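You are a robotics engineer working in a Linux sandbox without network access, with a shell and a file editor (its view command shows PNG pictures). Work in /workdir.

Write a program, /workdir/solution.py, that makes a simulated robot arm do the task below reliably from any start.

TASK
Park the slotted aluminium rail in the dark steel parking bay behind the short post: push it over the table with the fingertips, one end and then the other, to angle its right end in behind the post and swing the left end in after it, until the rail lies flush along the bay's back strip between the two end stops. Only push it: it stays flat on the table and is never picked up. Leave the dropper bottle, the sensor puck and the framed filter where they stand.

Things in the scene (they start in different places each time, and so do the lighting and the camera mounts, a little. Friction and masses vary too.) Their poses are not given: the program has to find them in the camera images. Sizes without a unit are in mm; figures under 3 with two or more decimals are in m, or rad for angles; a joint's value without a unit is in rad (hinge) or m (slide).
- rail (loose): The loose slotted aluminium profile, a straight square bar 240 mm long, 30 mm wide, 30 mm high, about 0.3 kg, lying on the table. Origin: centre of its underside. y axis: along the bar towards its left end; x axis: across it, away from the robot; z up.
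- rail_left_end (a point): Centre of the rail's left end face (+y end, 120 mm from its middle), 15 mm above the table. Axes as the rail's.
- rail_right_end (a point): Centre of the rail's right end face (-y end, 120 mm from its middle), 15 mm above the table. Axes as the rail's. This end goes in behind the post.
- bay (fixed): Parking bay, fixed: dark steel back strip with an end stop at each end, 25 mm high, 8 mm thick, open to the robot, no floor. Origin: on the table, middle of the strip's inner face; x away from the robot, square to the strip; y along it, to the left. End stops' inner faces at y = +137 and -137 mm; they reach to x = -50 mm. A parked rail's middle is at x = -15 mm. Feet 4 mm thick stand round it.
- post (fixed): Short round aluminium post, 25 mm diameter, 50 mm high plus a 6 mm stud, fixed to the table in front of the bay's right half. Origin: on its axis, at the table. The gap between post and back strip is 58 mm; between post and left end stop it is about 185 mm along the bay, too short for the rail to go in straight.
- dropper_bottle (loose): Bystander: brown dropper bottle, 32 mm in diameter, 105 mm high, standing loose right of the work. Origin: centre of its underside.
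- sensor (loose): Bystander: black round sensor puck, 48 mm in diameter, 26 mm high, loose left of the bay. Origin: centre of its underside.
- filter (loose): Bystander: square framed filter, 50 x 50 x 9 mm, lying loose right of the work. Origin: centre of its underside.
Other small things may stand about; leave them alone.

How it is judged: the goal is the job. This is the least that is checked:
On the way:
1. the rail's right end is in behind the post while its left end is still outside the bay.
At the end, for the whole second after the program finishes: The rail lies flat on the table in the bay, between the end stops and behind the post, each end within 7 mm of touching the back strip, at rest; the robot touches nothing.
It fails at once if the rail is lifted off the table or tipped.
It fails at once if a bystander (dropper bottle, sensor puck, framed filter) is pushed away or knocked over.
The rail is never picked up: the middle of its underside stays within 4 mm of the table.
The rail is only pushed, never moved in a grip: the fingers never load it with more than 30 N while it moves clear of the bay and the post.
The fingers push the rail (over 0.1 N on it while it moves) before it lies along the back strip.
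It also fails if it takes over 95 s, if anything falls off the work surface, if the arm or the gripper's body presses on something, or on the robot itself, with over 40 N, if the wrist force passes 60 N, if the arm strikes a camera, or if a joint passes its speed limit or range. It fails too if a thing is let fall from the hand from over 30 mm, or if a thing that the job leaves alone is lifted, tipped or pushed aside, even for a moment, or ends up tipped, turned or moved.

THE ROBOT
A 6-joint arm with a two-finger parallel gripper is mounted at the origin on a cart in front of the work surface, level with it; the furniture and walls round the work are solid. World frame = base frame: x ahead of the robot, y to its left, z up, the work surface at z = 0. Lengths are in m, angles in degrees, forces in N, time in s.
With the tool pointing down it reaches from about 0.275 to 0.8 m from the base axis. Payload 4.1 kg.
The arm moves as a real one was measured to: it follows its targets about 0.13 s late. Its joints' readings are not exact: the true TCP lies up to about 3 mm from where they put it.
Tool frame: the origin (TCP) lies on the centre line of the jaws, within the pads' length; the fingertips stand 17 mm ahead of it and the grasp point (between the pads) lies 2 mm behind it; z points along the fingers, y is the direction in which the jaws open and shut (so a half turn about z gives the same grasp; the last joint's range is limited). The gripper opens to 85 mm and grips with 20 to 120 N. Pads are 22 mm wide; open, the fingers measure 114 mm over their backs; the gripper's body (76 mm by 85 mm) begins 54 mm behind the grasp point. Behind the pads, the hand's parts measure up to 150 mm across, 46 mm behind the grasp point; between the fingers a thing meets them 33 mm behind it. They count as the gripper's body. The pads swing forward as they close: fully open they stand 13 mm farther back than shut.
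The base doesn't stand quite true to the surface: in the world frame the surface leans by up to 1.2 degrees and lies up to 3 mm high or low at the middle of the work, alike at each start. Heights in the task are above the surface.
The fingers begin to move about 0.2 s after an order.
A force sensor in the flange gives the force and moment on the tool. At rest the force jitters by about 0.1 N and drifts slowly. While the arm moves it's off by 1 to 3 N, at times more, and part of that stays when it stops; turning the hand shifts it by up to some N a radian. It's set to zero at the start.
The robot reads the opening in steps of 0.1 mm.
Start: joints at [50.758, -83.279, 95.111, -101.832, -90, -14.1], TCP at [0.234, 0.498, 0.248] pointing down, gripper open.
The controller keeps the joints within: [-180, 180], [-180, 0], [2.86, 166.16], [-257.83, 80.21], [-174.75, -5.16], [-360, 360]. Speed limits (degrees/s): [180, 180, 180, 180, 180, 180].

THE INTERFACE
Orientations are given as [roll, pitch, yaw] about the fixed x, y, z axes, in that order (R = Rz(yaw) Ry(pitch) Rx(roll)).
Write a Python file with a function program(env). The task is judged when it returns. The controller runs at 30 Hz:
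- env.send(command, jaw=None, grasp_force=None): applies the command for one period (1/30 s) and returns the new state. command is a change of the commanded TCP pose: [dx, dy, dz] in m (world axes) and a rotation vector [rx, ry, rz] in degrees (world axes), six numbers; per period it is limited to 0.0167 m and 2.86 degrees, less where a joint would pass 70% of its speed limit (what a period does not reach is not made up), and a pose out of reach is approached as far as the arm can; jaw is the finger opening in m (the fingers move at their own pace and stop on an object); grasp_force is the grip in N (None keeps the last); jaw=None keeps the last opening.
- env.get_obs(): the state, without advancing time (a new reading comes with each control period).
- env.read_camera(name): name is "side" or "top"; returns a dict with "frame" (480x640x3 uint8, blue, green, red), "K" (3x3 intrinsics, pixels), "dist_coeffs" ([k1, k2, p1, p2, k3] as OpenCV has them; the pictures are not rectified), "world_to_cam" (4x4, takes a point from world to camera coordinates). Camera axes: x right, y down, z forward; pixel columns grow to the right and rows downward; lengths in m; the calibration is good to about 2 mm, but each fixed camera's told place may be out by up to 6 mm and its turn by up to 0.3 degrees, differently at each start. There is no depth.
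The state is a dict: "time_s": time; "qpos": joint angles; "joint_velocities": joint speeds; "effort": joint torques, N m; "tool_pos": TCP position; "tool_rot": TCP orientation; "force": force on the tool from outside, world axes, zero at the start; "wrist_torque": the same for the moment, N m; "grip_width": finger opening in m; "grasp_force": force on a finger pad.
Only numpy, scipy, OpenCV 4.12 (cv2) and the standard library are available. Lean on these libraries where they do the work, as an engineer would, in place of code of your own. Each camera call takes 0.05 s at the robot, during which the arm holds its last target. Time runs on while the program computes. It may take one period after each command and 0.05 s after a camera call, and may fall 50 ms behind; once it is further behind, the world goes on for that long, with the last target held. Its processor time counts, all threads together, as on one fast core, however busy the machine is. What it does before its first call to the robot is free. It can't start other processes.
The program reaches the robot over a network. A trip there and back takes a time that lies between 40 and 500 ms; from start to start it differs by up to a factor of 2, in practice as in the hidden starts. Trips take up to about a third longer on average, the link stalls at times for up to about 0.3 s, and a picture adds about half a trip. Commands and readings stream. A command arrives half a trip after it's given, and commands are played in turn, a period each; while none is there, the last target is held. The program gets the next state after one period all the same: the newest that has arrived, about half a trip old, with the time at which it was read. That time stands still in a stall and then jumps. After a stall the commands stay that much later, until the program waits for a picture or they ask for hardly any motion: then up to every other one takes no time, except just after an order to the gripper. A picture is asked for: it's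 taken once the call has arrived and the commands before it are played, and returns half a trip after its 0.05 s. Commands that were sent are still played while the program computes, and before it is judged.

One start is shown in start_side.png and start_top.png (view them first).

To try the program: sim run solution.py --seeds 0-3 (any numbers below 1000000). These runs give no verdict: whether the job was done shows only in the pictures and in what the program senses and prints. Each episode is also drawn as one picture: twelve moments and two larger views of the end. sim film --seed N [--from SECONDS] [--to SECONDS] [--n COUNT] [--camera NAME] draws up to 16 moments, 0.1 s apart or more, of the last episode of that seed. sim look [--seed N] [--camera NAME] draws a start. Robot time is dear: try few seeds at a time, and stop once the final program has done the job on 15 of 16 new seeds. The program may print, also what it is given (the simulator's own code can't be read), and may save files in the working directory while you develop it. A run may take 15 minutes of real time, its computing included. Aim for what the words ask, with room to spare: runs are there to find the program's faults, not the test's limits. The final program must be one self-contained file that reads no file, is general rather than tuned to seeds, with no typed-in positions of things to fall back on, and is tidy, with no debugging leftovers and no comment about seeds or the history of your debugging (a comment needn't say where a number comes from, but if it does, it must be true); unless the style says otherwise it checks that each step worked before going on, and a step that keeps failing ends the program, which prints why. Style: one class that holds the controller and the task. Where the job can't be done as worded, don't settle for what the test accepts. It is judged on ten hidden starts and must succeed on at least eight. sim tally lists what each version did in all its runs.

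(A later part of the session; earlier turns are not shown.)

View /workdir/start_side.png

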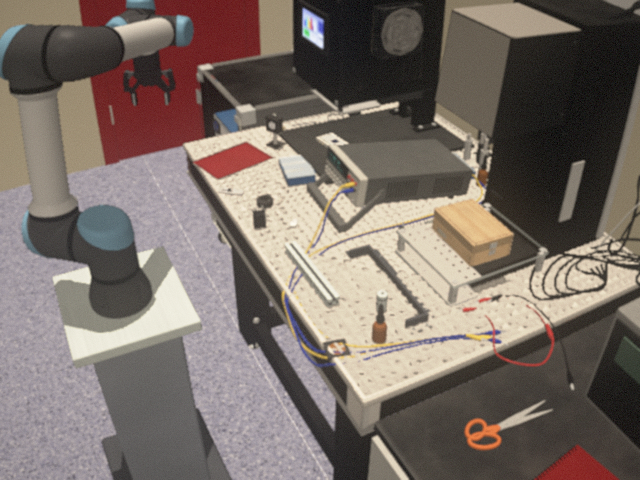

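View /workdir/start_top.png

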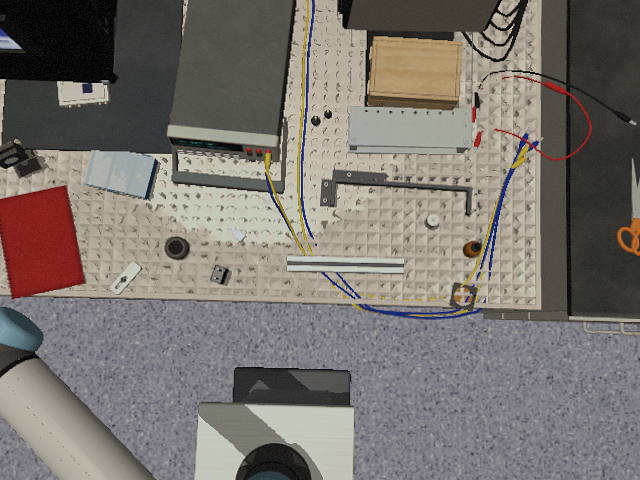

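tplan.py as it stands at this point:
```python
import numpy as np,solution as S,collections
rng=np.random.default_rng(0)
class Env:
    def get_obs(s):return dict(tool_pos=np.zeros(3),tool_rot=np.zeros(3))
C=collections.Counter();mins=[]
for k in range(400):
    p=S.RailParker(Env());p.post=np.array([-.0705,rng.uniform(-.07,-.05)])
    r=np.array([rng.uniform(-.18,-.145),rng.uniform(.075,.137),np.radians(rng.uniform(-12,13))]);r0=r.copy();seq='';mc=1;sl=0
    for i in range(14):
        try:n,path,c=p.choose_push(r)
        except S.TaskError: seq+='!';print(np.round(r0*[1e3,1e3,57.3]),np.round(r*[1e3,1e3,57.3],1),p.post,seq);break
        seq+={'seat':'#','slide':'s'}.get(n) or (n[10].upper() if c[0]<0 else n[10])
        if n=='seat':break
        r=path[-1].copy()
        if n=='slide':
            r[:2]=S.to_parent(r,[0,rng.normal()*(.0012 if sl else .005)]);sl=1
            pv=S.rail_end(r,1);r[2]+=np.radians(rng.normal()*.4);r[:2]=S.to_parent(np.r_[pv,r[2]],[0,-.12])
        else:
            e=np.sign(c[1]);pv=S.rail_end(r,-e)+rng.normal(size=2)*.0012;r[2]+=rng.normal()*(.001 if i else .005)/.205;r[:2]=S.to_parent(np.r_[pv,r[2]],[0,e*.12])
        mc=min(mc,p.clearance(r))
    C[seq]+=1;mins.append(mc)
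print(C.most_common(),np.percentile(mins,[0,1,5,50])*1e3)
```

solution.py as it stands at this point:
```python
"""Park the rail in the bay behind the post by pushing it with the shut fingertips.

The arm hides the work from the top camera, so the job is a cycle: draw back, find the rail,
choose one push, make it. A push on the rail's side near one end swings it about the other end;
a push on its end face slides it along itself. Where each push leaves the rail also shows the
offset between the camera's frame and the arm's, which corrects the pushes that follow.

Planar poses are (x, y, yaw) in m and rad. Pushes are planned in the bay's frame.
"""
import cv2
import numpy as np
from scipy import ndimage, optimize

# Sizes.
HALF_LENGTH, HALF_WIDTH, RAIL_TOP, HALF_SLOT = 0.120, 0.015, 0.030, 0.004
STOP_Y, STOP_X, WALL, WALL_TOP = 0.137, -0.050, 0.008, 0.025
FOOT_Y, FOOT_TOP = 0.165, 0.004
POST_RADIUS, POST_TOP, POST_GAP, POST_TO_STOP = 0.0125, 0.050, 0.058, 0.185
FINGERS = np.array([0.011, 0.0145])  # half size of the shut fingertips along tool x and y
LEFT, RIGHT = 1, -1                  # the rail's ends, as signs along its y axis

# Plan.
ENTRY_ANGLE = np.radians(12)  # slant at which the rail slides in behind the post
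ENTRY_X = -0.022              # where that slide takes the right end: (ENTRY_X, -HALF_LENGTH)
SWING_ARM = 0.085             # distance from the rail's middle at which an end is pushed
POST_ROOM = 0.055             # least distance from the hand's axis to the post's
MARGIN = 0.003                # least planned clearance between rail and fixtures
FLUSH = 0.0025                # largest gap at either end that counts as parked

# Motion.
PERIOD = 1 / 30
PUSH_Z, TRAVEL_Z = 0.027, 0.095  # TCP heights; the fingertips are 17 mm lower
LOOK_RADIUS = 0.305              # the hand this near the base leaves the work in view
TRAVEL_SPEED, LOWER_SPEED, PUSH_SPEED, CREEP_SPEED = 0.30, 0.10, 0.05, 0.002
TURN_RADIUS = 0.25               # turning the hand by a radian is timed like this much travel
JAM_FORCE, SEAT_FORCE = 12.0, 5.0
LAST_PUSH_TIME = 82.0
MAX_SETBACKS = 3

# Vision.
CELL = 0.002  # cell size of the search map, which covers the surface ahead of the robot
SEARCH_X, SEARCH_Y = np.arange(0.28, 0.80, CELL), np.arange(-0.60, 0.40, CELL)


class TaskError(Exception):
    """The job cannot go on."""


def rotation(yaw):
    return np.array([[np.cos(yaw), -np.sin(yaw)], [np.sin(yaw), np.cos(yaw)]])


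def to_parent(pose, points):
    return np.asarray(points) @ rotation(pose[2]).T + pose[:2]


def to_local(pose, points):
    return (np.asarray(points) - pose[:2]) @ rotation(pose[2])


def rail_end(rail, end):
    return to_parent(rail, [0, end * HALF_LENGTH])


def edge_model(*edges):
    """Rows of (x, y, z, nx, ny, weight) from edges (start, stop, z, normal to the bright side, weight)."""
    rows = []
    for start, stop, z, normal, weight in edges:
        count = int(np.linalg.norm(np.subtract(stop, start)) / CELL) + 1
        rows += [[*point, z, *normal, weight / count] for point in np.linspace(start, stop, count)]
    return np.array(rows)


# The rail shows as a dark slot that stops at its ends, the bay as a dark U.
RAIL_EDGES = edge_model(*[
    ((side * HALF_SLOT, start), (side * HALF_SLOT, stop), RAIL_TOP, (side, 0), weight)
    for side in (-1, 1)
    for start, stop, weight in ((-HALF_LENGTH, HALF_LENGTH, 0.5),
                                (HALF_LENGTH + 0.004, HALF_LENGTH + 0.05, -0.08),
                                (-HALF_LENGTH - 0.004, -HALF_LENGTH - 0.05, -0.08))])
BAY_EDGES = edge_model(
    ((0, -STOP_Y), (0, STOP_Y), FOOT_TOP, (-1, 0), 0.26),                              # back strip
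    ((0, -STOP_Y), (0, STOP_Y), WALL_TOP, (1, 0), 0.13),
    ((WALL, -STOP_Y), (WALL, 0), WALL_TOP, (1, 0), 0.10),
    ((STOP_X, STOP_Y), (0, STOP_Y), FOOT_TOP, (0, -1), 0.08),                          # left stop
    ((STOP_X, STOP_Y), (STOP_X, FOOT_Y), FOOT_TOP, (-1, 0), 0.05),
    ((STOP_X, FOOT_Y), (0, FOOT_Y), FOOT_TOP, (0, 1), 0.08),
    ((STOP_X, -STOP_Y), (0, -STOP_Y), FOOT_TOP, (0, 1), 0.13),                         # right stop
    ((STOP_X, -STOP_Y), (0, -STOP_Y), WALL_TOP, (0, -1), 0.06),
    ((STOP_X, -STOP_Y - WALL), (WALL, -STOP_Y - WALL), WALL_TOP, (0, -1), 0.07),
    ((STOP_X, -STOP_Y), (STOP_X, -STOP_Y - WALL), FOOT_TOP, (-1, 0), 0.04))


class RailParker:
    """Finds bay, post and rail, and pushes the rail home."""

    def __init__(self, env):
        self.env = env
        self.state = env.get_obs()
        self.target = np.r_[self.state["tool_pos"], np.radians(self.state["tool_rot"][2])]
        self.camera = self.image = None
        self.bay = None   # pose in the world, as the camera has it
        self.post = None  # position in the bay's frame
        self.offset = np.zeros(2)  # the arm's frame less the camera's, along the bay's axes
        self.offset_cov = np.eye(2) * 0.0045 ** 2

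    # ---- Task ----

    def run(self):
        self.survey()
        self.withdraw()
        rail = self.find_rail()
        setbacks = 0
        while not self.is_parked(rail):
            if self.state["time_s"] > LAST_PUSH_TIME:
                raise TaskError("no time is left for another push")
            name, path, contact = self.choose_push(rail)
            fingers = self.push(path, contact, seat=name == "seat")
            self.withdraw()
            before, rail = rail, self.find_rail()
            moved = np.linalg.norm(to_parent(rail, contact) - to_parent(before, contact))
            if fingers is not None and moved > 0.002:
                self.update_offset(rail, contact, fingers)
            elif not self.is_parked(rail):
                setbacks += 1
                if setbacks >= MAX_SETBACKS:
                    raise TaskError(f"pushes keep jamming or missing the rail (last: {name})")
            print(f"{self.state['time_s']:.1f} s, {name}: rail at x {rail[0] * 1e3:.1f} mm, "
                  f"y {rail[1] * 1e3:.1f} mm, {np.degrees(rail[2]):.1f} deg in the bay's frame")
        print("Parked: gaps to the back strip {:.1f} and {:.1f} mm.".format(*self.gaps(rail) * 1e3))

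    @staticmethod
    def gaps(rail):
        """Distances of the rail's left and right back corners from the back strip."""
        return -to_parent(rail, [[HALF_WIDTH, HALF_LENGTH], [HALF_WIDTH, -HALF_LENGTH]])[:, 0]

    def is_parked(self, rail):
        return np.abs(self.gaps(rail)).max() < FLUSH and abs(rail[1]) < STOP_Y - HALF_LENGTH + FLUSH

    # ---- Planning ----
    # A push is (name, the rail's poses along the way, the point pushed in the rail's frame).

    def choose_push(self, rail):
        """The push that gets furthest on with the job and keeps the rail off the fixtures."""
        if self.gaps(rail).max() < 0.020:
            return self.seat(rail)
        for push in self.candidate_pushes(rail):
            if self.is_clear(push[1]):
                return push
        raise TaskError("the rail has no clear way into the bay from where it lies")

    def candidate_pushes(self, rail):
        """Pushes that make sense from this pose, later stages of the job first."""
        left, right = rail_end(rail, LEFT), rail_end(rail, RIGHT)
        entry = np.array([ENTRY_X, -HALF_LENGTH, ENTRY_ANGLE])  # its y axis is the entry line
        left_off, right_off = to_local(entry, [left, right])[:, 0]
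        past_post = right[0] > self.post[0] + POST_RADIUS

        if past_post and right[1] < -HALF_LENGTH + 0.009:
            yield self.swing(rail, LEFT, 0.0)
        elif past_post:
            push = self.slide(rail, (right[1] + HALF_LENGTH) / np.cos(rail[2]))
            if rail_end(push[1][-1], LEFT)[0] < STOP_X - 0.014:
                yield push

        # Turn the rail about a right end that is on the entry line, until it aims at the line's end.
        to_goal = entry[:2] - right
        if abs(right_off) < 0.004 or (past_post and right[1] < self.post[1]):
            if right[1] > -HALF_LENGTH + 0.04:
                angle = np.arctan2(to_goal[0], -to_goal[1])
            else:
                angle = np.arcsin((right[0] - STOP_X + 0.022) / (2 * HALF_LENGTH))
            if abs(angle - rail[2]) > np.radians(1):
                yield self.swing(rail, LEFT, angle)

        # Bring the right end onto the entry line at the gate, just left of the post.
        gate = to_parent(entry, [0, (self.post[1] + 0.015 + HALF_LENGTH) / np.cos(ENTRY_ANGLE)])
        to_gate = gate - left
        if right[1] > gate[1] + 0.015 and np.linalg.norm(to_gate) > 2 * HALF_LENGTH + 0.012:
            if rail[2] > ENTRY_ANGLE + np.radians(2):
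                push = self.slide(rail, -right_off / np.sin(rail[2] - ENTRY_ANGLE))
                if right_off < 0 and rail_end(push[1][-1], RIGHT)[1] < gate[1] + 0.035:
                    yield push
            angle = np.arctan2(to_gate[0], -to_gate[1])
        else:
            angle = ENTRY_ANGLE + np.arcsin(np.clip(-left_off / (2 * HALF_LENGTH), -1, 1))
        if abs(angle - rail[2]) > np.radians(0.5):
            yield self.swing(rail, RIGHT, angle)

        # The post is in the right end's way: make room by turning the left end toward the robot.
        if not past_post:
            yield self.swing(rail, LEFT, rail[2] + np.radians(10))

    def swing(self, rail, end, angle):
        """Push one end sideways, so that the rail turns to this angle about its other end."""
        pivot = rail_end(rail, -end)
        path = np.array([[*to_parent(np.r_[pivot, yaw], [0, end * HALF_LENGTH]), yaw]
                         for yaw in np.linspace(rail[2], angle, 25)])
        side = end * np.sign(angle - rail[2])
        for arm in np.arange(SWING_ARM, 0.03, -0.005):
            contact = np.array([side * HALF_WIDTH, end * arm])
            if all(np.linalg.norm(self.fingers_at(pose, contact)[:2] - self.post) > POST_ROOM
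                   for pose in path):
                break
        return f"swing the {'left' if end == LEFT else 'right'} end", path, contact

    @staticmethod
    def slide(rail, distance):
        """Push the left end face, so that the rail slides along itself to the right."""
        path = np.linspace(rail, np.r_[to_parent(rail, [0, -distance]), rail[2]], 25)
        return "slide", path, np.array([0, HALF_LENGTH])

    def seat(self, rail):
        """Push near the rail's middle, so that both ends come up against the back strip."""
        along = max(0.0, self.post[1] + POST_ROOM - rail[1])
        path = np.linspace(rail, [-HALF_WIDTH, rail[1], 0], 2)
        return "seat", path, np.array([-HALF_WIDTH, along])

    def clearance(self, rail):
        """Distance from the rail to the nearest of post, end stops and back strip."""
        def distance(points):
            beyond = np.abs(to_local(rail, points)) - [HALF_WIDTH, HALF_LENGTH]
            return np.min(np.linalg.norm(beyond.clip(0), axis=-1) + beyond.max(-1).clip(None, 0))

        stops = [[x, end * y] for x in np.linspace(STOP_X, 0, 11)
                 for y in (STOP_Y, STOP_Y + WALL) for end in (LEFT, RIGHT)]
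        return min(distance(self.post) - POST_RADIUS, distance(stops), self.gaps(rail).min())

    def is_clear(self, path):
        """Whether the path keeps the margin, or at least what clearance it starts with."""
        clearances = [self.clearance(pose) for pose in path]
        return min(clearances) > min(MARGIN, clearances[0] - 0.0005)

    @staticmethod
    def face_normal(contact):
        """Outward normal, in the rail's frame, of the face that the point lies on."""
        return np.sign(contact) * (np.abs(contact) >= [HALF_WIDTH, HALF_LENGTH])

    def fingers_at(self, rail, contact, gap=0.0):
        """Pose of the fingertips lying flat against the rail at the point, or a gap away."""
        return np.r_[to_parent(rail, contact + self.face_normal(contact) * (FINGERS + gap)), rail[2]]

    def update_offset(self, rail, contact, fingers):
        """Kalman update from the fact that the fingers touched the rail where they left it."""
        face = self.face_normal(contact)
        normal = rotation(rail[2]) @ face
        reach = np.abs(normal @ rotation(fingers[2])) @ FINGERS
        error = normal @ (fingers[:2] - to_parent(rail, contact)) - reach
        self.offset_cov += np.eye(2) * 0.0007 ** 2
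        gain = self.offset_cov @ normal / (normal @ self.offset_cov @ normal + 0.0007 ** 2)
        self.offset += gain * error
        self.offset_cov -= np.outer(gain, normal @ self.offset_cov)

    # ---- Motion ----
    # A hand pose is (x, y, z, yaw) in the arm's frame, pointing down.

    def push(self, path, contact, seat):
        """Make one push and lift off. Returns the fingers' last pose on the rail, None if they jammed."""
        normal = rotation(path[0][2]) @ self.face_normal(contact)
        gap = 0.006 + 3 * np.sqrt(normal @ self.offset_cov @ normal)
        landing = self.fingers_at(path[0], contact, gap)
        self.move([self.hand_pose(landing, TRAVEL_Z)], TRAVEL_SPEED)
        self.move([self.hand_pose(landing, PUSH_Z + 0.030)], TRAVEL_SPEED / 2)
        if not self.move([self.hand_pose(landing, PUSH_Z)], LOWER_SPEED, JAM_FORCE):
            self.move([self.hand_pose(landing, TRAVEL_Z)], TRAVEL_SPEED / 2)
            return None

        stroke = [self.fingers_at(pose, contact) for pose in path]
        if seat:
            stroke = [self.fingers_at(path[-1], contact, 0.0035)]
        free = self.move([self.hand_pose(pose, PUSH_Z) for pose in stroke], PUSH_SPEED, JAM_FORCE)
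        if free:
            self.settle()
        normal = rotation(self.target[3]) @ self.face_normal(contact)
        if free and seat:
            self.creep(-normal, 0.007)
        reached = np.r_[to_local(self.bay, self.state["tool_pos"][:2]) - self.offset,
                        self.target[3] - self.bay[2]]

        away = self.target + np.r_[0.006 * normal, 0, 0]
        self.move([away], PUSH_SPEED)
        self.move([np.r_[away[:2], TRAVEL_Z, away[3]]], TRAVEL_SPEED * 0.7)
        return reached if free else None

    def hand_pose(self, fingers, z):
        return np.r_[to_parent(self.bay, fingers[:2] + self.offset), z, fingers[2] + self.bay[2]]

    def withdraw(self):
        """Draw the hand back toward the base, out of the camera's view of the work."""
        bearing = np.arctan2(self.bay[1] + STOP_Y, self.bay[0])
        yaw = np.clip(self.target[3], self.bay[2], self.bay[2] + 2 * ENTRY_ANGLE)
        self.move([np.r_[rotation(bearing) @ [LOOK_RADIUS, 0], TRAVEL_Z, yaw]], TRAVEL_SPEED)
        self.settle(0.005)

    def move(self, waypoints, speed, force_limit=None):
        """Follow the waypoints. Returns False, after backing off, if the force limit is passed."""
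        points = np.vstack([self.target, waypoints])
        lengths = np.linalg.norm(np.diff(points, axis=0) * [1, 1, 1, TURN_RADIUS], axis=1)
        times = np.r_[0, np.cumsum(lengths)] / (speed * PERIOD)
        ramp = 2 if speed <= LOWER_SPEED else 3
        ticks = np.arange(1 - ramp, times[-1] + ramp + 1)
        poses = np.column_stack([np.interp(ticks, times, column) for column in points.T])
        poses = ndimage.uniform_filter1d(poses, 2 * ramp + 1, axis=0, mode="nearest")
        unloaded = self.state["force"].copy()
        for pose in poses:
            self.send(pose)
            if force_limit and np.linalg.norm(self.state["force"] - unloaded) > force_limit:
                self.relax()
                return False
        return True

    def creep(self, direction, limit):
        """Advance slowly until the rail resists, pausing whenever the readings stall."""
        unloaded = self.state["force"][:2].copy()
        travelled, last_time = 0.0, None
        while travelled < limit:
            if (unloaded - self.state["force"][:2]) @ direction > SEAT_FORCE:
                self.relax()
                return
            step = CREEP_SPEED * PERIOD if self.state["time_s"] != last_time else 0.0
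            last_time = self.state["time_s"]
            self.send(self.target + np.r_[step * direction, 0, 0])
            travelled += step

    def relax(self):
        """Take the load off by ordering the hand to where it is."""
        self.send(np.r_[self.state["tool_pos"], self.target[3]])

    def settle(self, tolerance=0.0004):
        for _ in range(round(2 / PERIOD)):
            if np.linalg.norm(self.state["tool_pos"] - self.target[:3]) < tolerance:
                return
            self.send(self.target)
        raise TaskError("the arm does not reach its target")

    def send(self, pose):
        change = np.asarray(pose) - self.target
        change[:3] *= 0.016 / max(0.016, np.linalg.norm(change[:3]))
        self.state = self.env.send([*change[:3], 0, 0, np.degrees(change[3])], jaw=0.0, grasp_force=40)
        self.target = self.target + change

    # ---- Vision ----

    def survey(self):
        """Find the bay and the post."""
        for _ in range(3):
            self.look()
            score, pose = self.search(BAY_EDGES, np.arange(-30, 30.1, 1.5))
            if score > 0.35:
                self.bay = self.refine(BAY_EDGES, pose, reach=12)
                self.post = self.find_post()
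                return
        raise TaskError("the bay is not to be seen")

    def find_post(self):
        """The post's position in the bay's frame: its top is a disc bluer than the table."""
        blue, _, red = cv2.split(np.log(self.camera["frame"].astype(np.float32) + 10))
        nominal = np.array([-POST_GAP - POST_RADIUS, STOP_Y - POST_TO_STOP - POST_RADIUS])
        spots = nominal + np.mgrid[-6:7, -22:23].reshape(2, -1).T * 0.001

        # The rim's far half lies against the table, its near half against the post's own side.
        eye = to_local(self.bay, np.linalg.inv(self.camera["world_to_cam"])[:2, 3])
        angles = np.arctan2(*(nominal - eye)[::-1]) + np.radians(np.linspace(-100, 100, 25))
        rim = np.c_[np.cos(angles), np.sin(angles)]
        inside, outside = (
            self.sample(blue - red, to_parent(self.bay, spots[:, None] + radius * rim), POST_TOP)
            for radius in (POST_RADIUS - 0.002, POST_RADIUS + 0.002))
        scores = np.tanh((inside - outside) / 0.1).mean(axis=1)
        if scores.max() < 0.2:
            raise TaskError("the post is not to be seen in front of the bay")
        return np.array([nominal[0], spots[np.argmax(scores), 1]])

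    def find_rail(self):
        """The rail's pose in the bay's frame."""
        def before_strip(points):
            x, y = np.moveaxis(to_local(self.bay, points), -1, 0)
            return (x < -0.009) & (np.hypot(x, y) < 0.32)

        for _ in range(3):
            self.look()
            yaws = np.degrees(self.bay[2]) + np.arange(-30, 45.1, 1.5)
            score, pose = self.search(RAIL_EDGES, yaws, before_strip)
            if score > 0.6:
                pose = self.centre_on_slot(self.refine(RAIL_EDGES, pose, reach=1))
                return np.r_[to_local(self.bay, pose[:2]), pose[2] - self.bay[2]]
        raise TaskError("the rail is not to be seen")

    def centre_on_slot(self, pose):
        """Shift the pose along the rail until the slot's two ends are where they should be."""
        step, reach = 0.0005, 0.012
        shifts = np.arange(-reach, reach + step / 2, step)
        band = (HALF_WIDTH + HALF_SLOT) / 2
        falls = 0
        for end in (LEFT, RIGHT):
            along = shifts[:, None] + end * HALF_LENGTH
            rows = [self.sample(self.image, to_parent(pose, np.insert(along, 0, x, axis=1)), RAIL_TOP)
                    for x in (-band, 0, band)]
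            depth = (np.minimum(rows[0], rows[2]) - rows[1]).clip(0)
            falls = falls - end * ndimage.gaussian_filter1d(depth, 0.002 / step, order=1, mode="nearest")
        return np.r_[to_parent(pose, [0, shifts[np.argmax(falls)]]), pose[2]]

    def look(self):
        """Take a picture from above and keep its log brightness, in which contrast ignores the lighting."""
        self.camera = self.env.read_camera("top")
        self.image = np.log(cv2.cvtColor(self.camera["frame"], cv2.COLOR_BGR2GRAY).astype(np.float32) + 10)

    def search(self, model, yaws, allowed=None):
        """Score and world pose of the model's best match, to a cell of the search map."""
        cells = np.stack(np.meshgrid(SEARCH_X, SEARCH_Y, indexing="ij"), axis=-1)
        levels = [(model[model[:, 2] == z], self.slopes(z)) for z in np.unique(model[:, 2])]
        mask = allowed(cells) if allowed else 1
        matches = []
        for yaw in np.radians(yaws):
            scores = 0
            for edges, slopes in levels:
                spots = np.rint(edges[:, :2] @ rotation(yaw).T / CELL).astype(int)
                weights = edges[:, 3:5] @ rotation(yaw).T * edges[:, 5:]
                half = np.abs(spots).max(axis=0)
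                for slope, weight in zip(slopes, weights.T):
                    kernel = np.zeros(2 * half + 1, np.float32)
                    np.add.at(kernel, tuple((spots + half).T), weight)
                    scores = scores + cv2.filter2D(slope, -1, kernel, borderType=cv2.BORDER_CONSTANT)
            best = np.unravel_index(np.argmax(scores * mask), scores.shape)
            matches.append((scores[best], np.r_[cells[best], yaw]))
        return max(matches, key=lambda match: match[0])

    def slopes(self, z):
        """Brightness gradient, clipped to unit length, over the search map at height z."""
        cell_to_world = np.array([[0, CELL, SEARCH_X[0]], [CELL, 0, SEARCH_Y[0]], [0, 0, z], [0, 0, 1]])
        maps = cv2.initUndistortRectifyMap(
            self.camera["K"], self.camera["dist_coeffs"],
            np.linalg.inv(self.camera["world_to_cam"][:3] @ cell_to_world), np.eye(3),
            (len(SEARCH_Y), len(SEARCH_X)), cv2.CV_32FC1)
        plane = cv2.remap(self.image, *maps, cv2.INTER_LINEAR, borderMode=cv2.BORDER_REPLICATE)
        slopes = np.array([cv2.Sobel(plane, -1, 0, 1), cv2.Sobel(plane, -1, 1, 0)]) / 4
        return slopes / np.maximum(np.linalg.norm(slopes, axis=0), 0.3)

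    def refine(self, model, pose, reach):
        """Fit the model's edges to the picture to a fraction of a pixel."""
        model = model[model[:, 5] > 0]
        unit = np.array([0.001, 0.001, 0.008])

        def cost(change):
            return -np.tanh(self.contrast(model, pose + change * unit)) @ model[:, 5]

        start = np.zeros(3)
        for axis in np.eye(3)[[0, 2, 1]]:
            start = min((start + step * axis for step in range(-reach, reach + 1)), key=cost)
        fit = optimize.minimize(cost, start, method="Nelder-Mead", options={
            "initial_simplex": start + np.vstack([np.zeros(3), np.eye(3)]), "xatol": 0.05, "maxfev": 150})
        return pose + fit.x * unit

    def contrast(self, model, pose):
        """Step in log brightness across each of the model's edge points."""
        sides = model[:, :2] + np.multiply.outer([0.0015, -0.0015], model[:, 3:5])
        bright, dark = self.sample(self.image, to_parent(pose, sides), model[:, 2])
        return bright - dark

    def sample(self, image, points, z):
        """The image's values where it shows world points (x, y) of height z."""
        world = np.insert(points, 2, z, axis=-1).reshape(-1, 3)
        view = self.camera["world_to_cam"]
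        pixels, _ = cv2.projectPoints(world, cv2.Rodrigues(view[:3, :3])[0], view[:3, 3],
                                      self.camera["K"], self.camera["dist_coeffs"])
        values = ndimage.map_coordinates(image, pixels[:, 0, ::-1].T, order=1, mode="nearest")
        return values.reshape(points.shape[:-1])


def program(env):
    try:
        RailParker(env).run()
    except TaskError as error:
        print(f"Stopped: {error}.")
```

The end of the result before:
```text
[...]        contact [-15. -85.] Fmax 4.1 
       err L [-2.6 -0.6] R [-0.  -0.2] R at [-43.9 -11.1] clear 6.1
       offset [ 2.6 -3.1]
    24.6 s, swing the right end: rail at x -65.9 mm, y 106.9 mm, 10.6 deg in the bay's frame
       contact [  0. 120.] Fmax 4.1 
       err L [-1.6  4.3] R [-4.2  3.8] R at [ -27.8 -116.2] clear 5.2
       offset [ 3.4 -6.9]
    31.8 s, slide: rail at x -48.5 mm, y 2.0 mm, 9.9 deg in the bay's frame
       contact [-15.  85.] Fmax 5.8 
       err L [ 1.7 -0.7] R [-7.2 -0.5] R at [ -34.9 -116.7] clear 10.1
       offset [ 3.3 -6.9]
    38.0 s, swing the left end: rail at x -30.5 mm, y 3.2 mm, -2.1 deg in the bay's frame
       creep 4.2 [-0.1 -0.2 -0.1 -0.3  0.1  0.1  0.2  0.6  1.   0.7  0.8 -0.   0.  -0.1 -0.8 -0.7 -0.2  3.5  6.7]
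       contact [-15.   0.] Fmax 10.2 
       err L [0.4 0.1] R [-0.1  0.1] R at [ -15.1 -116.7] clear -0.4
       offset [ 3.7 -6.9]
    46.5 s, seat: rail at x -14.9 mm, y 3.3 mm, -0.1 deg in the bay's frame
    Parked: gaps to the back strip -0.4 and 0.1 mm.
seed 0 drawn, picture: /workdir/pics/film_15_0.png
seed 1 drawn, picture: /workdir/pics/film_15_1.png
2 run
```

```bash
cd /workdir; sim film --seed 0 --from 41.9 --to 42.8 --n 4 --camera side; python3 -c "
import cv2,numpy as np
I=[cv2.resize(cv2.imread(f'looks/{s}.png')[200:320,170:330],None,fx=4,fy=4,interpolation=2) for s in (179,157,141,172,118,119)]
cv2.imwrite('z.png',np.vstack([np.hstack(I[:3]),np.hstack(I[3:])]))"; ls -t pics | head -3
```

View /workdir/z.png

View /workdir/pics/film_15_0.png

```text
picture: /workdir/pics/part_0_0.png
part_0_0.png
film_15_1.png
film_15_0.png
```

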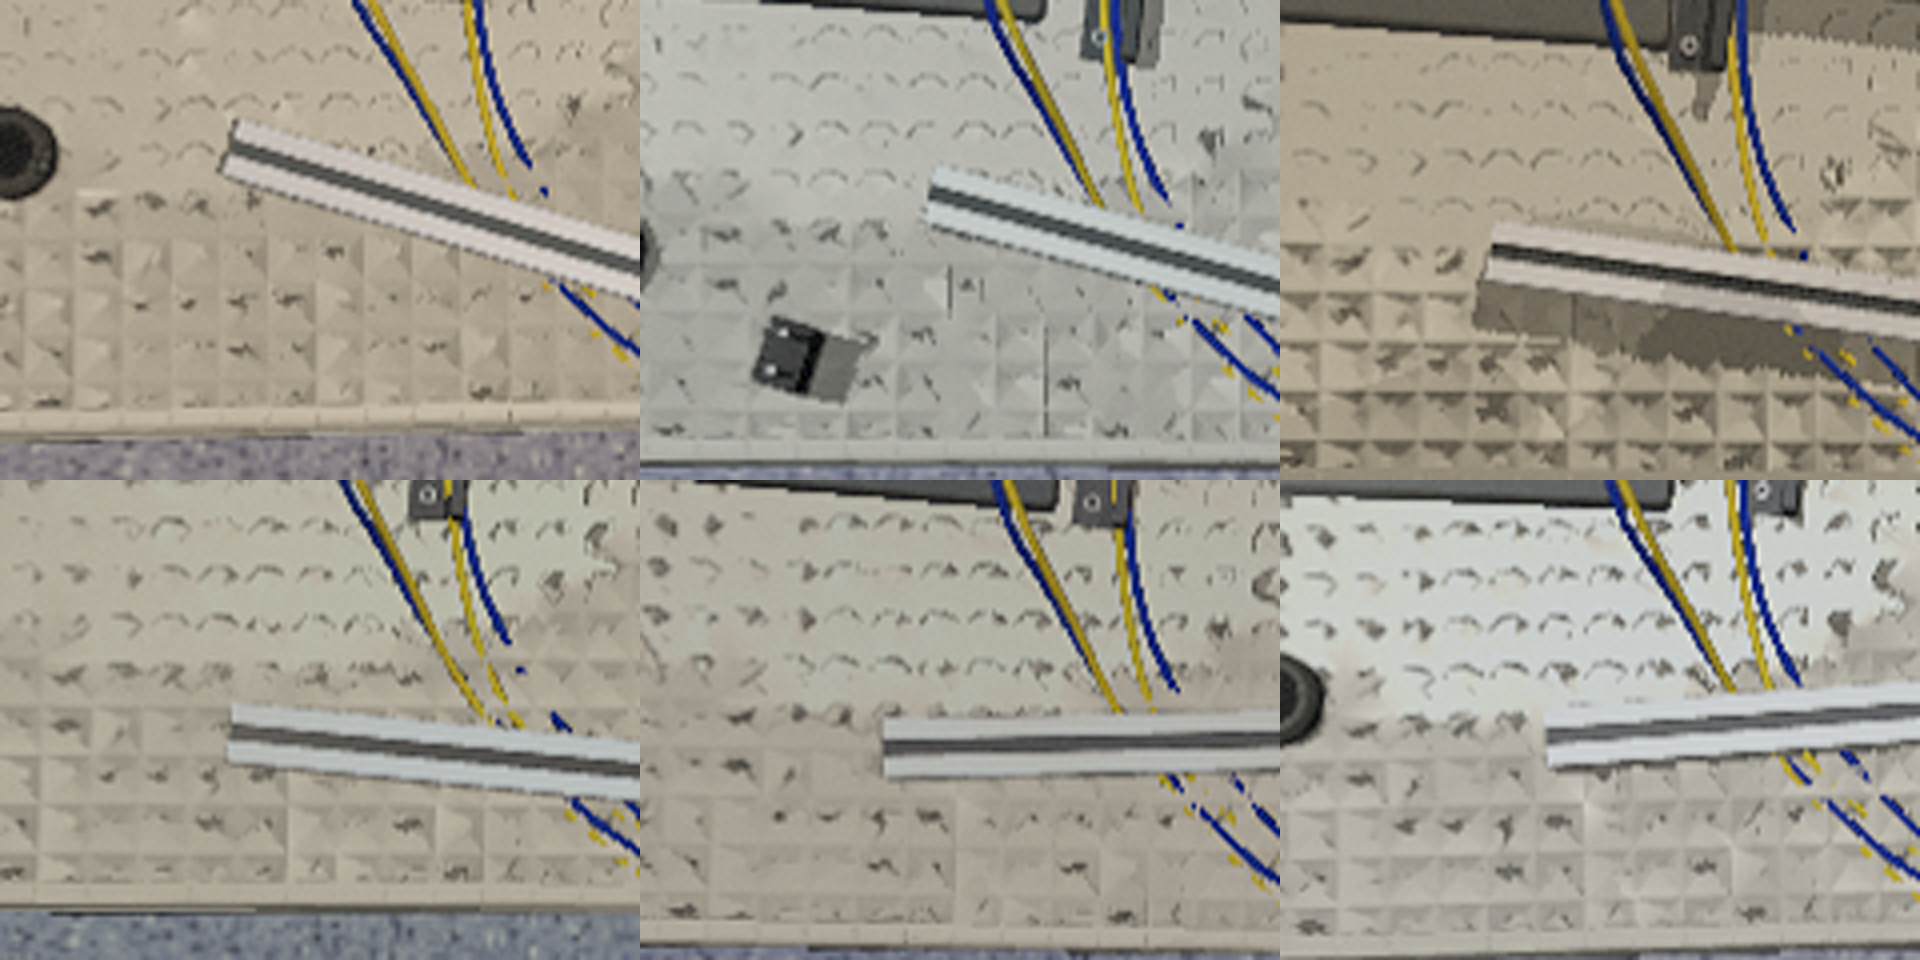

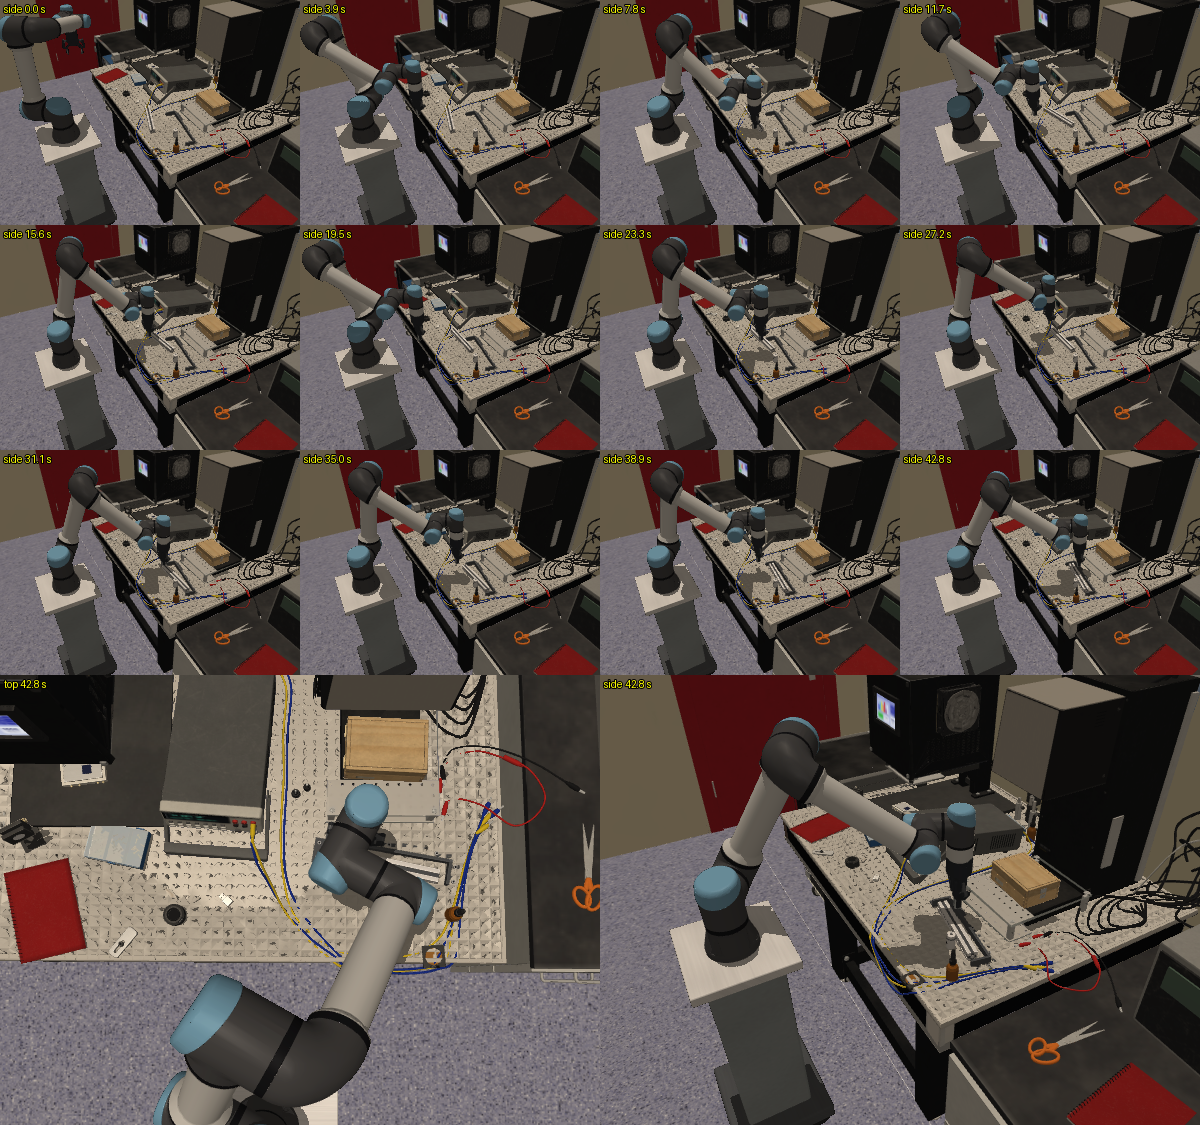

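```bash
cd /workdir; python3 - <<'E'
s=open('solution.py').read()
def sub(a,b,new):
    global s
    i=s.index(a);j=s.index(b,i);s=s[:i]+new+s[j:]
sub('The arm hides','Planar poses','''The arm hides the work from the top camera, so the job is a cycle: draw back, find the rail, plan
the pushes that are left, make the first of them. A push on the rail's side near one end swings it
about a point near the other; a push on its left end face slides it along itself. Where each push
leaves the rail also shows the offset between the camera's frame and the arm's, which corrects the
pushes that follow. A last slow push seats the rail against the back strip by feel.

''')
sub('# Sizes.','# Motion.','''# Sizes. Boxes are given as half sizes along x and y.
RAIL = np.array([0.015, 0.120])
FINGERS = np.array([0.011, 0.0145])  # the shut fingertips
LINKS = np.array([0.020, 0.034])     # the finger links, at the height of the post's top
RAIL_TOP, HALF_SLOT = 0.030, 0.004
STOP_X, STOP_Y, WALL, WALL_TOP = -0.050, 0.137, 0.008, 0.025
FOOT_Y, FOOT_TOP = 0.165, 0.004
POST_RADIUS, POST_TOP, POST_GAP, POST_TO_STOP = 0.0125, 0.050, 0.058, 0.185

# Planning. A swing is named by the end that is pushed, as a sign along the rail's y axis.
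LEFT, RIGHT, SLIDE = 1, -1, 0
PUSH_NAMES = {LEFT: "swung the left end", RIGHT: "swung the right end", SLIDE: "slid it along"}
STROKES = {LEFT: (-0.05, 0.12), RIGHT: (-0.04, 0.16), SLIDE: (0.003, 0.16)}
# Ways of getting the right end in behind the post. A swing of the left end into the bay ends each.
ROUTES = ((), (SLIDE,), (LEFT, SLIDE), (RIGHT, SLIDE), (SLIDE, LEFT, SLIDE), (RIGHT, LEFT, SLIDE),
          (RIGHT, SLIDE, LEFT, SLIDE), (LEFT, RIGHT, SLIDE, LEFT, SLIDE))
SWING_ARM = 0.085  # a swing pushes this far from the rail's middle,
PIVOT_ARM = 0.088  # and the rail turns about a point this far on the other side
MARGIN = 0.007     # clearance that a plan aims to keep
PUSH_COST = 16.0   # cost of one more push; falling n mm short of the margin costs n squared
INSIDE = 0.035     # with both ends this near the back strip, only seating is left to do
FLUSH = 0.002      # largest gap at either end that counts as parked

''')
s=s.replace('HALF_LENGTH','RAIL[1]').replace('HALF_WIDTH','RAIL[0]').replace('0.027, 0.095','0.029, 0.095')
sub('def to_parent','def edge_model','''def turn(points, yaw):
    x, y = np.moveaxis(np.asarray(points, float), -1, 0)
    return np.stack([x * np.cos(yaw) - y * np.sin(yaw), x * np.sin(yaw) + y * np.cos(yaw)], axis=-1)


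def to_parent(pose, points):
    return pose[..., :2] + turn(points, pose[..., 2])


def to_local(pose, points):
    return turn(points - pose[..., :2], -pose[..., 2])


def shifted(pose, points):
    """The pose moved to points given in its own frame."""
    return np.concatenate([to_parent(pose, points), pose[..., 2:]], axis=-1)


def box_distance(points, half_size):
    """Signed distance from a box centred on the origin."""
    x, y = np.moveaxis(np.abs(points) - half_size, -1, 0)
    return np.hypot(x.clip(0), y.clip(0)) + np.maximum(x, y).clip(None, 0)


''')
s=s.replace('''def rotation(yaw):
    return np.array([[np.cos(yaw), -np.sin(yaw)], [np.sin(yaw), np.cos(yaw)]])


''','')
sub('        self.offset = np.zeros(2)','    # ---- Motion ----','''        self.left_start = None     # where the rail's left end first lay, in the bay's frame
        self.offset = np.zeros(2)  # the arm's frame less the camera's, along the bay's axes
        self.offset_cov = np.eye(2) * 0.0045 ** 2

    # ---- Task ----

    def run(self):
        self.survey()
        self.withdraw()
        rail = self.find_rail()
        self.left_start = to_parent(rail, [0, RAIL[1]])
        setbacks = 0
        while np.abs(self.gaps(rail)).max() > FLUSH:
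            if self.state["time_s"] > LAST_PUSH_TIME:
                raise TaskError("no time is left for another push")
            seating = self.gaps(rail).max() < INSIDE
            name, path, contact = self.plan_seating(rail) if seating else self.plan_push(rail)
            fingers = self.push(path, contact, seating)
            self.withdraw()
            before, rail = rail, self.find_rail()
            print(f"{self.state['time_s']:.1f} s: {name}; rail at x {rail[0] * 1e3:.1f} mm, "
                  f"y {rail[1] * 1e3:.1f} mm, {np.degrees(rail[2]):.1f} deg in the bay's frame")

            advance = (to_local(before, to_parent(rail, contact)) - contact) @ -self.face_normal(contact)
            if fingers is not None and advance > 0.0015:
                self.update_offset(rail, contact, fingers)
            else:
                setbacks += 1
                if setbacks > MAX_SETBACKS:
                    raise TaskError("the pushes keep jamming or failing to move the rail")
        if abs(rail[1]) + RAIL[1] > STOP_Y + FLUSH:
            raise TaskError("the rail is not between the end stops")
        print("Parked: gaps to the back strip {:.1f} and {:.1f} mm.".format(*self.gaps(rail) * 1e3))

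    @staticmethod
    def gaps(rail):
        """Distances of the rail's left and right back corners from the back strip."""
        return -to_parent(rail, RAIL * [[1, LEFT], [1, RIGHT]])[:, 0]

    # ---- Planning ----
    # A planned push is its name, the rail's poses on the way and the point pushed, in the rail's frame.

    def plan_push(self, rail):
        """The first push of the cheapest plan that brings the rail into the bay."""
        best = (np.inf, None, None)
        for route in ROUTES:
            if PUSH_COST * len(route) >= best[0]:
                break
            strokes = np.empty(0)
            if route:
                strokes = optimize.differential_evolution(
                    self.plan_cost, [STROKES[kind] for kind in route], args=(rail, route), popsize=20,
                    maxiter=12 * len(route), vectorized=True, updating="deferred", polish=False, rng=0).x
            cost = self.plan_cost(strokes[:, None], rail, route)[0]
            if cost < best[0]:
                best = (cost, *((route[0], strokes[0]) if route else (LEFT, self.squaring_stroke(rail))))

        _, kind, stroke = best
        path = self.pushed(rail, kind, np.linspace(0, stroke, 25))
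        contact = self.contact_point(kind, stroke)
        room = self.rail_room(path)
        if room.min() < min(room[0], 0.002) - 0.001 or self.hand_room(path, contact).min() < 0.002:
            raise TaskError("the rail has no clear way into the bay from where it lies")
        return PUSH_NAMES[kind], path, contact

    def plan_seating(self, rail):
        """A push near the rail's middle, which brings both ends up against the back strip."""
        along = max(0.0, self.post[1] + POST_RADIUS + LINKS[1] + 2 * MARGIN - rail[1])
        return "seated it", np.array([rail, [-RAIL[0], rail[1], 0]]), np.array([-RAIL[0], along])

    def plan_cost(self, strokes, rail, route):
        """Cost of the route for each column of stroke lengths."""
        # The first push across the rail, and the first along it, may overshoot by the doubt in the offset.
        overshoot = {sliding: 2 * self.doubt(turn(normal, rail[2]))
                     for sliding, normal in ((False, [1, 0]), (True, [0, 1]))}
        poses = np.tile(rail, (strokes.shape[1], 1))
        cost = PUSH_COST * len(route)
        for index, kind in enumerate((*route, LEFT)):
            stroke = strokes[index] if index < len(route) else self.squaring_stroke(poses)
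            longest = stroke + np.sign(stroke) * overshoot.pop(kind == SLIDE, 0)
            travel = np.linspace(0, longest, 9)
            path = self.pushed(poses, kind, travel)
            room = self.rail_room(path) - 0.02 * np.abs(travel)
            room = np.minimum(room[1:].min(axis=0), self.hand_room(path, self.contact_point(kind, stroke)).min(axis=0))
            poses = self.pushed(poses, kind, stroke)

            # Other things stand on the left, so the left end is to close in on the bay, not swing wide.
            stray = (to_parent(poses, [0, RAIL[1]]) - self.left_start) @ [0.3, 1]
            cost = (cost + (1e3 * (MARGIN - room).clip(0)) ** 2 + 1e4 * (0.002 - room).clip(0)
                    + (200 * stray.clip(0)) ** 2 + 20 * np.abs(stroke))
        short = (-poses[:, 0] - RAIL[0] - (INSIDE - 0.010)).clip(0)
        return cost + (1e3 * short) ** 2 + (400 * poses[:, 1]) ** 2

    @staticmethod
    def pushed(rail, kind, stroke):
        """The rail's pose after a push. A swing's stroke is positive away from the robot."""
        stroke = np.asarray(stroke)[..., None]
        if kind == SLIDE:
            return shifted(rail + 0 * stroke, stroke * [0, -1])
        pivot = shifted(rail, [0, -kind * PIVOT_ARM]) - stroke * [0, 0, kind / (SWING_ARM + PIVOT_ARM)]
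        return shifted(pivot, [0, kind * PIVOT_ARM])

    @staticmethod
    def squaring_stroke(rail):
        """The swing of the left end that leaves the rail parallel to the back strip."""
        return rail[..., 2] * (SWING_ARM + PIVOT_ARM)

    @staticmethod
    def contact_point(kind, stroke):
        if kind == SLIDE:
            return np.array([0, RAIL[1]])
        return np.where(np.asarray(stroke)[..., None] < 0, [RAIL[0], kind * SWING_ARM], [-RAIL[0], kind * SWING_ARM])

    @staticmethod
    def face_normal(contact):
        """Outward normal, in the rail's frame, of the face that the point lies on."""
        return np.sign(contact) * (np.abs(contact) >= RAIL)

    def fingers_at(self, rail, contact, gap=0.0):
        """Pose of the fingertips lying flat against the rail at the point, or a gap away."""
        return shifted(rail, contact + self.face_normal(contact) * (FINGERS + gap))

    def landing_gap(self, rail, contact):
        """How far from the rail the fingers come down."""
        return 0.006 + 3 * self.doubt(turn(self.face_normal(contact), rail[..., 2]))

    def rail_room(self, path):
        return np.minimum(self.bay_room(path, RAIL), self.post_room(path, RAIL))

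    def hand_room(self, path, contact):
        """Clearance of the hand as it comes down and as it pushes the rail along the path."""
        landing = self.fingers_at(path[:1], contact, self.landing_gap(path[0], contact)[..., None])
        poses = np.concatenate([landing, self.fingers_at(path, contact)])
        return np.minimum(self.bay_room(poses, FINGERS), self.post_room(poses, LINKS))

    def post_room(self, poses, half_size):
        return box_distance(to_local(poses, self.post), half_size) - POST_RADIUS

    @staticmethod
    def bay_room(poses, half_size):
        """Clearance between a box at each pose and the bay's back strip and end stops."""
        poses = poses[..., None, :]
        corners = to_parent(poses, half_size * [[1, 1], [1, -1], [-1, 1], [-1, -1]])
        from_stops = np.abs(corners) + [STOP_X / 2, -STOP_Y - WALL / 2]
        stop_points = [[STOP_X, STOP_Y], [STOP_X, STOP_Y + WALL], [STOP_X / 2, STOP_Y], [STOP_X, -STOP_Y]]
        return np.min([-corners[..., 0], box_distance(from_stops, [-STOP_X / 2, WALL / 2]),
                       box_distance(to_local(poses, stop_points), half_size)], axis=(0, -1))

    def doubt(self, direction):
        """Standard deviation of the offset in a direction."""
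        return np.sqrt(np.sum(direction @ self.offset_cov * direction, axis=-1))

    def update_offset(self, rail, contact, fingers):
        """Kalman update from the fact that the fingers touched the rail where they left it."""
        normal = turn(self.face_normal(contact), rail[2])
        reach = np.abs(turn(normal, -fingers[2])) @ FINGERS
        error = normal @ (fingers[:2] - to_parent(rail, contact)) - reach
        self.offset_cov += np.eye(2) * 0.0007 ** 2
        gain = self.offset_cov @ normal / (self.doubt(normal) ** 2 + 0.001 ** 2)
        self.offset += gain * error
        self.offset_cov -= np.outer(gain, normal @ self.offset_cov)

''')
sub('    def push(self','        self.move([self.hand_pose(landing, TRAVEL_Z)], TRAVEL_SPEED)','''    def push(self, path, contact, seating):
        """Make one push and lift off. Returns the fingers' last pose on the rail, None if they jammed."""
        landing = self.fingers_at(path[0], contact, self.landing_gap(path[0], contact))
''')
s=s.replace('''        stroke = [self.fingers_at(pose, contact) for pose in path]
        if seat:
            stroke = [self.fingers_at(path[-1], contact, 0.0035)]
''','''        stroke = self.fingers_at(path[-1:], contact, 0.0035) if seating else self.fingers_at(path, contact)
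''').replace('if free and seat:','if free and seating:').replace('rotation(self.target[3]) @ self.face_normal(contact)','turn(self.face_normal(contact), self.target[3])')
s=s.replace('''        yaw = np.clip(self.target[3], self.bay[2], self.bay[2] + 2 * ENTRY_ANGLE)
''','''        yaw = self.bay[2] + np.clip(self.target[3] - self.bay[2], 0, np.radians(25))
''').replace('rotation(bearing) @ [LOOK_RADIUS, 0]','turn([LOOK_RADIUS, 0], bearing)')
s=s.replace('edges[:, :2] @ rotation(yaw).T','turn(edges[:, :2], yaw)').replace('edges[:, 3:5] @ rotation(yaw).T','turn(edges[:, 3:5], yaw)')
s=s.replace('return np.r_[to_parent(pose, [0, shifts[np.argmax(falls)]]), pose[2]]','return shifted(pose, [0, shifts[np.argmax(falls)]])')
open('solution.py','w').write(s)
E
grep -n "rotation(" solution.py
cat > tplan.py <<'E'
import numpy as np,solution as S,collections,time,sys
from multiprocessing import Pool
class Env:
    def get_obs(s):return dict(tool_pos=np.zeros(3),tool_rot=np.zeros(3))
U=np.array([1e3,1e3,57.3])
def one(k,v=False):
    rng=np.random.default_rng(k)
    p=S.RailParker(Env());p.post=np.array([-.0705,rng.uniform(-.07,-.05)])
    r=np.array([rng.uniform(-.18,-.145),rng.uniform(.075,.137),np.radians(rng.uniform(-12,13))]);r0=r.copy();seq='';mc=1;off=rng.normal(size=2)*.004;p.left_start=S.to_parent(r,[0,.12]);t=time.process_time();st=-1;mh=1
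    for i in range(14):
        if p.gaps(r).max()<S.INSIDE:seq+='#';break
        try:n,path,c=p.plan_push(r)
        except S.TaskError: seq+='!';print(k,np.round(r0*U),np.round(r*U,1),p.post,seq);break
        kind=0 if c[0]==0 else int(np.sign(c[1]));ch='sLR'[kind];seq+=ch.lower() if c[0]>0 else ch
        nrm=S.turn(p.face_normal(c),path[-1][2]);e=-(p.offset-off)@nrm+rng.normal()*.0006
        stroke=np.linalg.norm(path[-1,:2]-r[:2]) if kind==0 else -kind*(path[-1,2]-r[2])*.173
        real=np.sign(stroke)*max(0,abs(stroke)+e);pp=p.pushed(r,kind,np.linspace(0,real,20));r=pp[-1]
        if kind==0:r=S.shifted(S.shifted(r,[0,.12])+[0,0,rng.normal()*real*.1],[0,-.12])
        else:r=S.shifted(S.shifted(r,[0,kind*.085])+[0,0,rng.normal()*real*.15],[0,-kind*.085+rng.normal()*.001])
        if abs(real)>.0015:p.update_offset(r,c,p.fingers_at(path[-1],c)+np.r_[p.offset-off,0])
        mc=min(mc,p.rail_room(pp).min(),p.rail_room(r));mh=min(mh,p.hand_room(pp,c).min());st=max(st,(S.to_parent(r,[0,.12])-p.left_start)[1])
        if v:print(seq[-1],round(stroke*1e3),np.round(r*U,1),np.round(S.to_parent(r,[[0,.12],[0,-.12]])*1e3).ravel(),round(p.rail_room(pp).min()*1e3,1))
    return seq,mc,mh,st,r[1],time.process_time()-t
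if __name__=='__main__':
    for k in range(3):print(one(k,True))
    R=Pool(4).map(one,range(200))
    print(collections.Counter(r[0] for r in R).most_common());A=np.array([r[1:] for r in R])*[1e3,1e3,1e3,1e3,1]
    print('rail room, hand room, stray, final y, cpu');print(np.percentile(A,[0,2,10,50,90,100],axis=0).round(1))
E
OMP_NUM_THREADS=1 python3 tplan.py
```

```text
R 127 [-108.4   87.    32.1] [-172.  189.  -45.  -15.] 14.8
s 35 [-89.1  55.7  32. ] [-153.  157.  -25.  -46.] 12.3
L 61 [-61.4  66.9  10. ] [-82. 185. -41. -51.] 7.5
s 68 [-49.8  -2.4   9.7] [ -70.  116.  -30. -121.] 3.0
L 29 [-34.   -0.7  -0.8] [ -32.  119.  -36. -121.] 2.1
('RsLsL#', np.float64(0.0021264637470816833), np.float64(0.012302039132385974), np.float64(-0.006507799343408366), np.float64(-0.0007327225355892031), 1.5646672990000001)
R 61 [-120.3   94.5   30.9] [-182.  197.  -59.   -8.] 27.4
s 66 [-86.6  38.4  30.9] [-148.  141.  -25.  -65.] 9.1
L 51 [-64.6  47.6  14.7] [-95. 164. -34. -68.] 6.5
s 52 [-51.   -2.7  14.9] [ -82.  113.  -20. -119.] 5.5
L 45 [-30.2  -0.5   1. ] [ -32.  119.  -28. -120.] 5.7
('RsLsL#', np.float64(0.005489855892731595), np.float64(0.02576468622339798), np.float64(-0.004013019349619562), np.float64(-0.0005073340392805215), 1.0756626760000003)
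R 103 [-123.2  130.3   22.3] [-169.  241.  -78.   19.] 54.6
R 9 [-122.6  130.3   22.6] [-169.  241.  -76.   19.] 54.6
R 8 [-122.8  130.7   22.7] [-169.  241.  -77.   20.] 54.6
R 8 [-122.3  130.2   22.8] [-169.  241.  -76.   20.] 54.3
R 8 [-122.4  131.1   23. ] [-169.  242.  -76.   21.] 54.0
R 7 [-122.6  131.5   23. ] [-169.  242.  -76.   21.] 54.0
R 7 [-123.4  133.4   23. ] [-170.  244.  -77.   23.] 54.0
R 7 [-122.8  132.    23. ] [-170.  242.  -76.   22.] 54.0
R 6 [-123.2  133.    23. ] [-170.  243.  -76.   23.] 54.0
R 7 [-123.3  133.2   23. ] [-170.  244.  -76.   23.] 54.0
R 8 [-122.8  132.2   23. ] [-170.  243.  -76.   22.] 53.9
R 7 [-123.5  133.9   23. ] [-170.  244.  -77.   23.] 53.9
R 7 [-123.3  133.4   23. ] [-170.  244.  -76.   23.] 53.9
R 6 [-123.8  134.6   23. ] [-171.  245.  -77.   24.] 53.9
('RRRRRRRRRRRRRR', np.float64(0.05389322483843943), np.float64(0.06823924842236255), np.float64(0.0012574182426789982), np.float64(0.13457587121667444), 9.671524841)
14 [-167.  119.   10.] [-56.4  73.9  12.9] [-0.0705     -0.05338033] RsL!
17 [-174.  110.   -3.] [-79.4  82.6  32.5] [-0.0705    -0.0530985] RsLlRRl!
[('RsLsL#', 131), ('RRRRRRRRRRRRRR', 9), ('RsLlllllllllll', 8), ('RRsLsL#', 8), ('RsLLsL#', 7), ('RssLsL#', 6), ('RsLsssssssssss', 4), ('RssLLsL#', 3), ('RsLlsL#', 3), ('Rrrrrrrrrrrrrr', 2), ('RRRsLsL#', 2), ('RsL!', 1), ('RsLlRRl!', 1), ('RsLLssL#', 1), ('RRssL#', 1), ('RRRRsLsL#', 1), ('RssL#', 1), ('RssLsLssssssss', 1), ('RsLssssssssssL', 1), ('RRsLLLLLLLLLLL', 1), ('RsLRLsL#', 1), ('lRsLsL#', 1), ('RsLlRLsL#', 1), ('RsLssL#', 1), ('RsLsLsssssssss', 1), ('RsLLLLLLLLLLLL', 1), ('RRRRRRRRRRRRsL', 1), ('RRRsLLsL#', 1)]
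rail room, hand room, stray, final y, cpu
[[ -1.8   2.3  -9.4  -9.8   1.1]
 [ -0.    5.7  -8.   -7.5   1.2]
 [  2.5   8.4  -6.5  -3.    1.3]
 [  5.1  15.   -3.8   3.8   1.8]
 [  7.   31.   -1.2  74.8   5.7]
 [ 55.5  74.1   3.4 134.6  20.1]]
```

```bash
cd /workdir; python3 - <<'E'
s=open('solution.py').read()
s=s.replace('''            if fingers is not None and advance > 0.0015:
                self.update_offset(rail, contact, fingers)
            else:
''','''            if fingers is not None:
                self.update_offset(rail, contact, fingers)
            if fingers is None or advance < 0.001:
''')
open('solution.py','w').write(s)
s=open('tplan.py').read().replace("if abs(real)>.0015:p.update_offset(r,c,p.fingers_at(path[-1],c)+np.r_[p.offset-off,0])","p.update_offset(r,c,p.fingers_at(path[-1],c))")
s=s.replace("for k in range(3):print(one(k,True))","for k in sys.argv[1:]:print(one(int(k),True))\n    if sys.argv[1:]:sys.exit()").replace("    print('rail room","    print([(k,r[0],round(r[1]*1e3,1)) for k,r in enumerate(R) if len(r[0])>7 or r[1]<.001])\n    print('rail room")
open('tplan.py','w').write(s)
E
OMP_NUM_THREADS=1 python3 tplan.py
```

```text
[('RsLsL#', 155), ('RRsLsL#', 23), ('RssLsL#', 10), ('RsLLsL#', 4), ('RsLRsL#', 2), ('RrsLLsL#', 1), ('RrsLsL#', 1), ('RssL#', 1), ('RsLlsL#', 1), ('lRsLsL#', 1), ('RRsLLsL#', 1)]
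[(27, 'RsLsL#', np.float64(0.6)), (46, 'RrsLLsL#', np.float64(5.6)), (175, 'RRsLLsL#', np.float64(3.8))]
rail room, hand room, stray, final y, cpu
[[ 0.6  5.6 -9.4 -2.5  1.2]
 [ 1.9  7.8 -8.  -1.4  1.3]
 [ 3.3 10.7 -6.5 -0.6  1.4]
 [ 5.4 13.7 -3.8  2.3  2. ]
 [ 6.9 22.2 -1.6  8.   3.3]
 [ 8.4 34.6  0.3 13.   5.6]]
```

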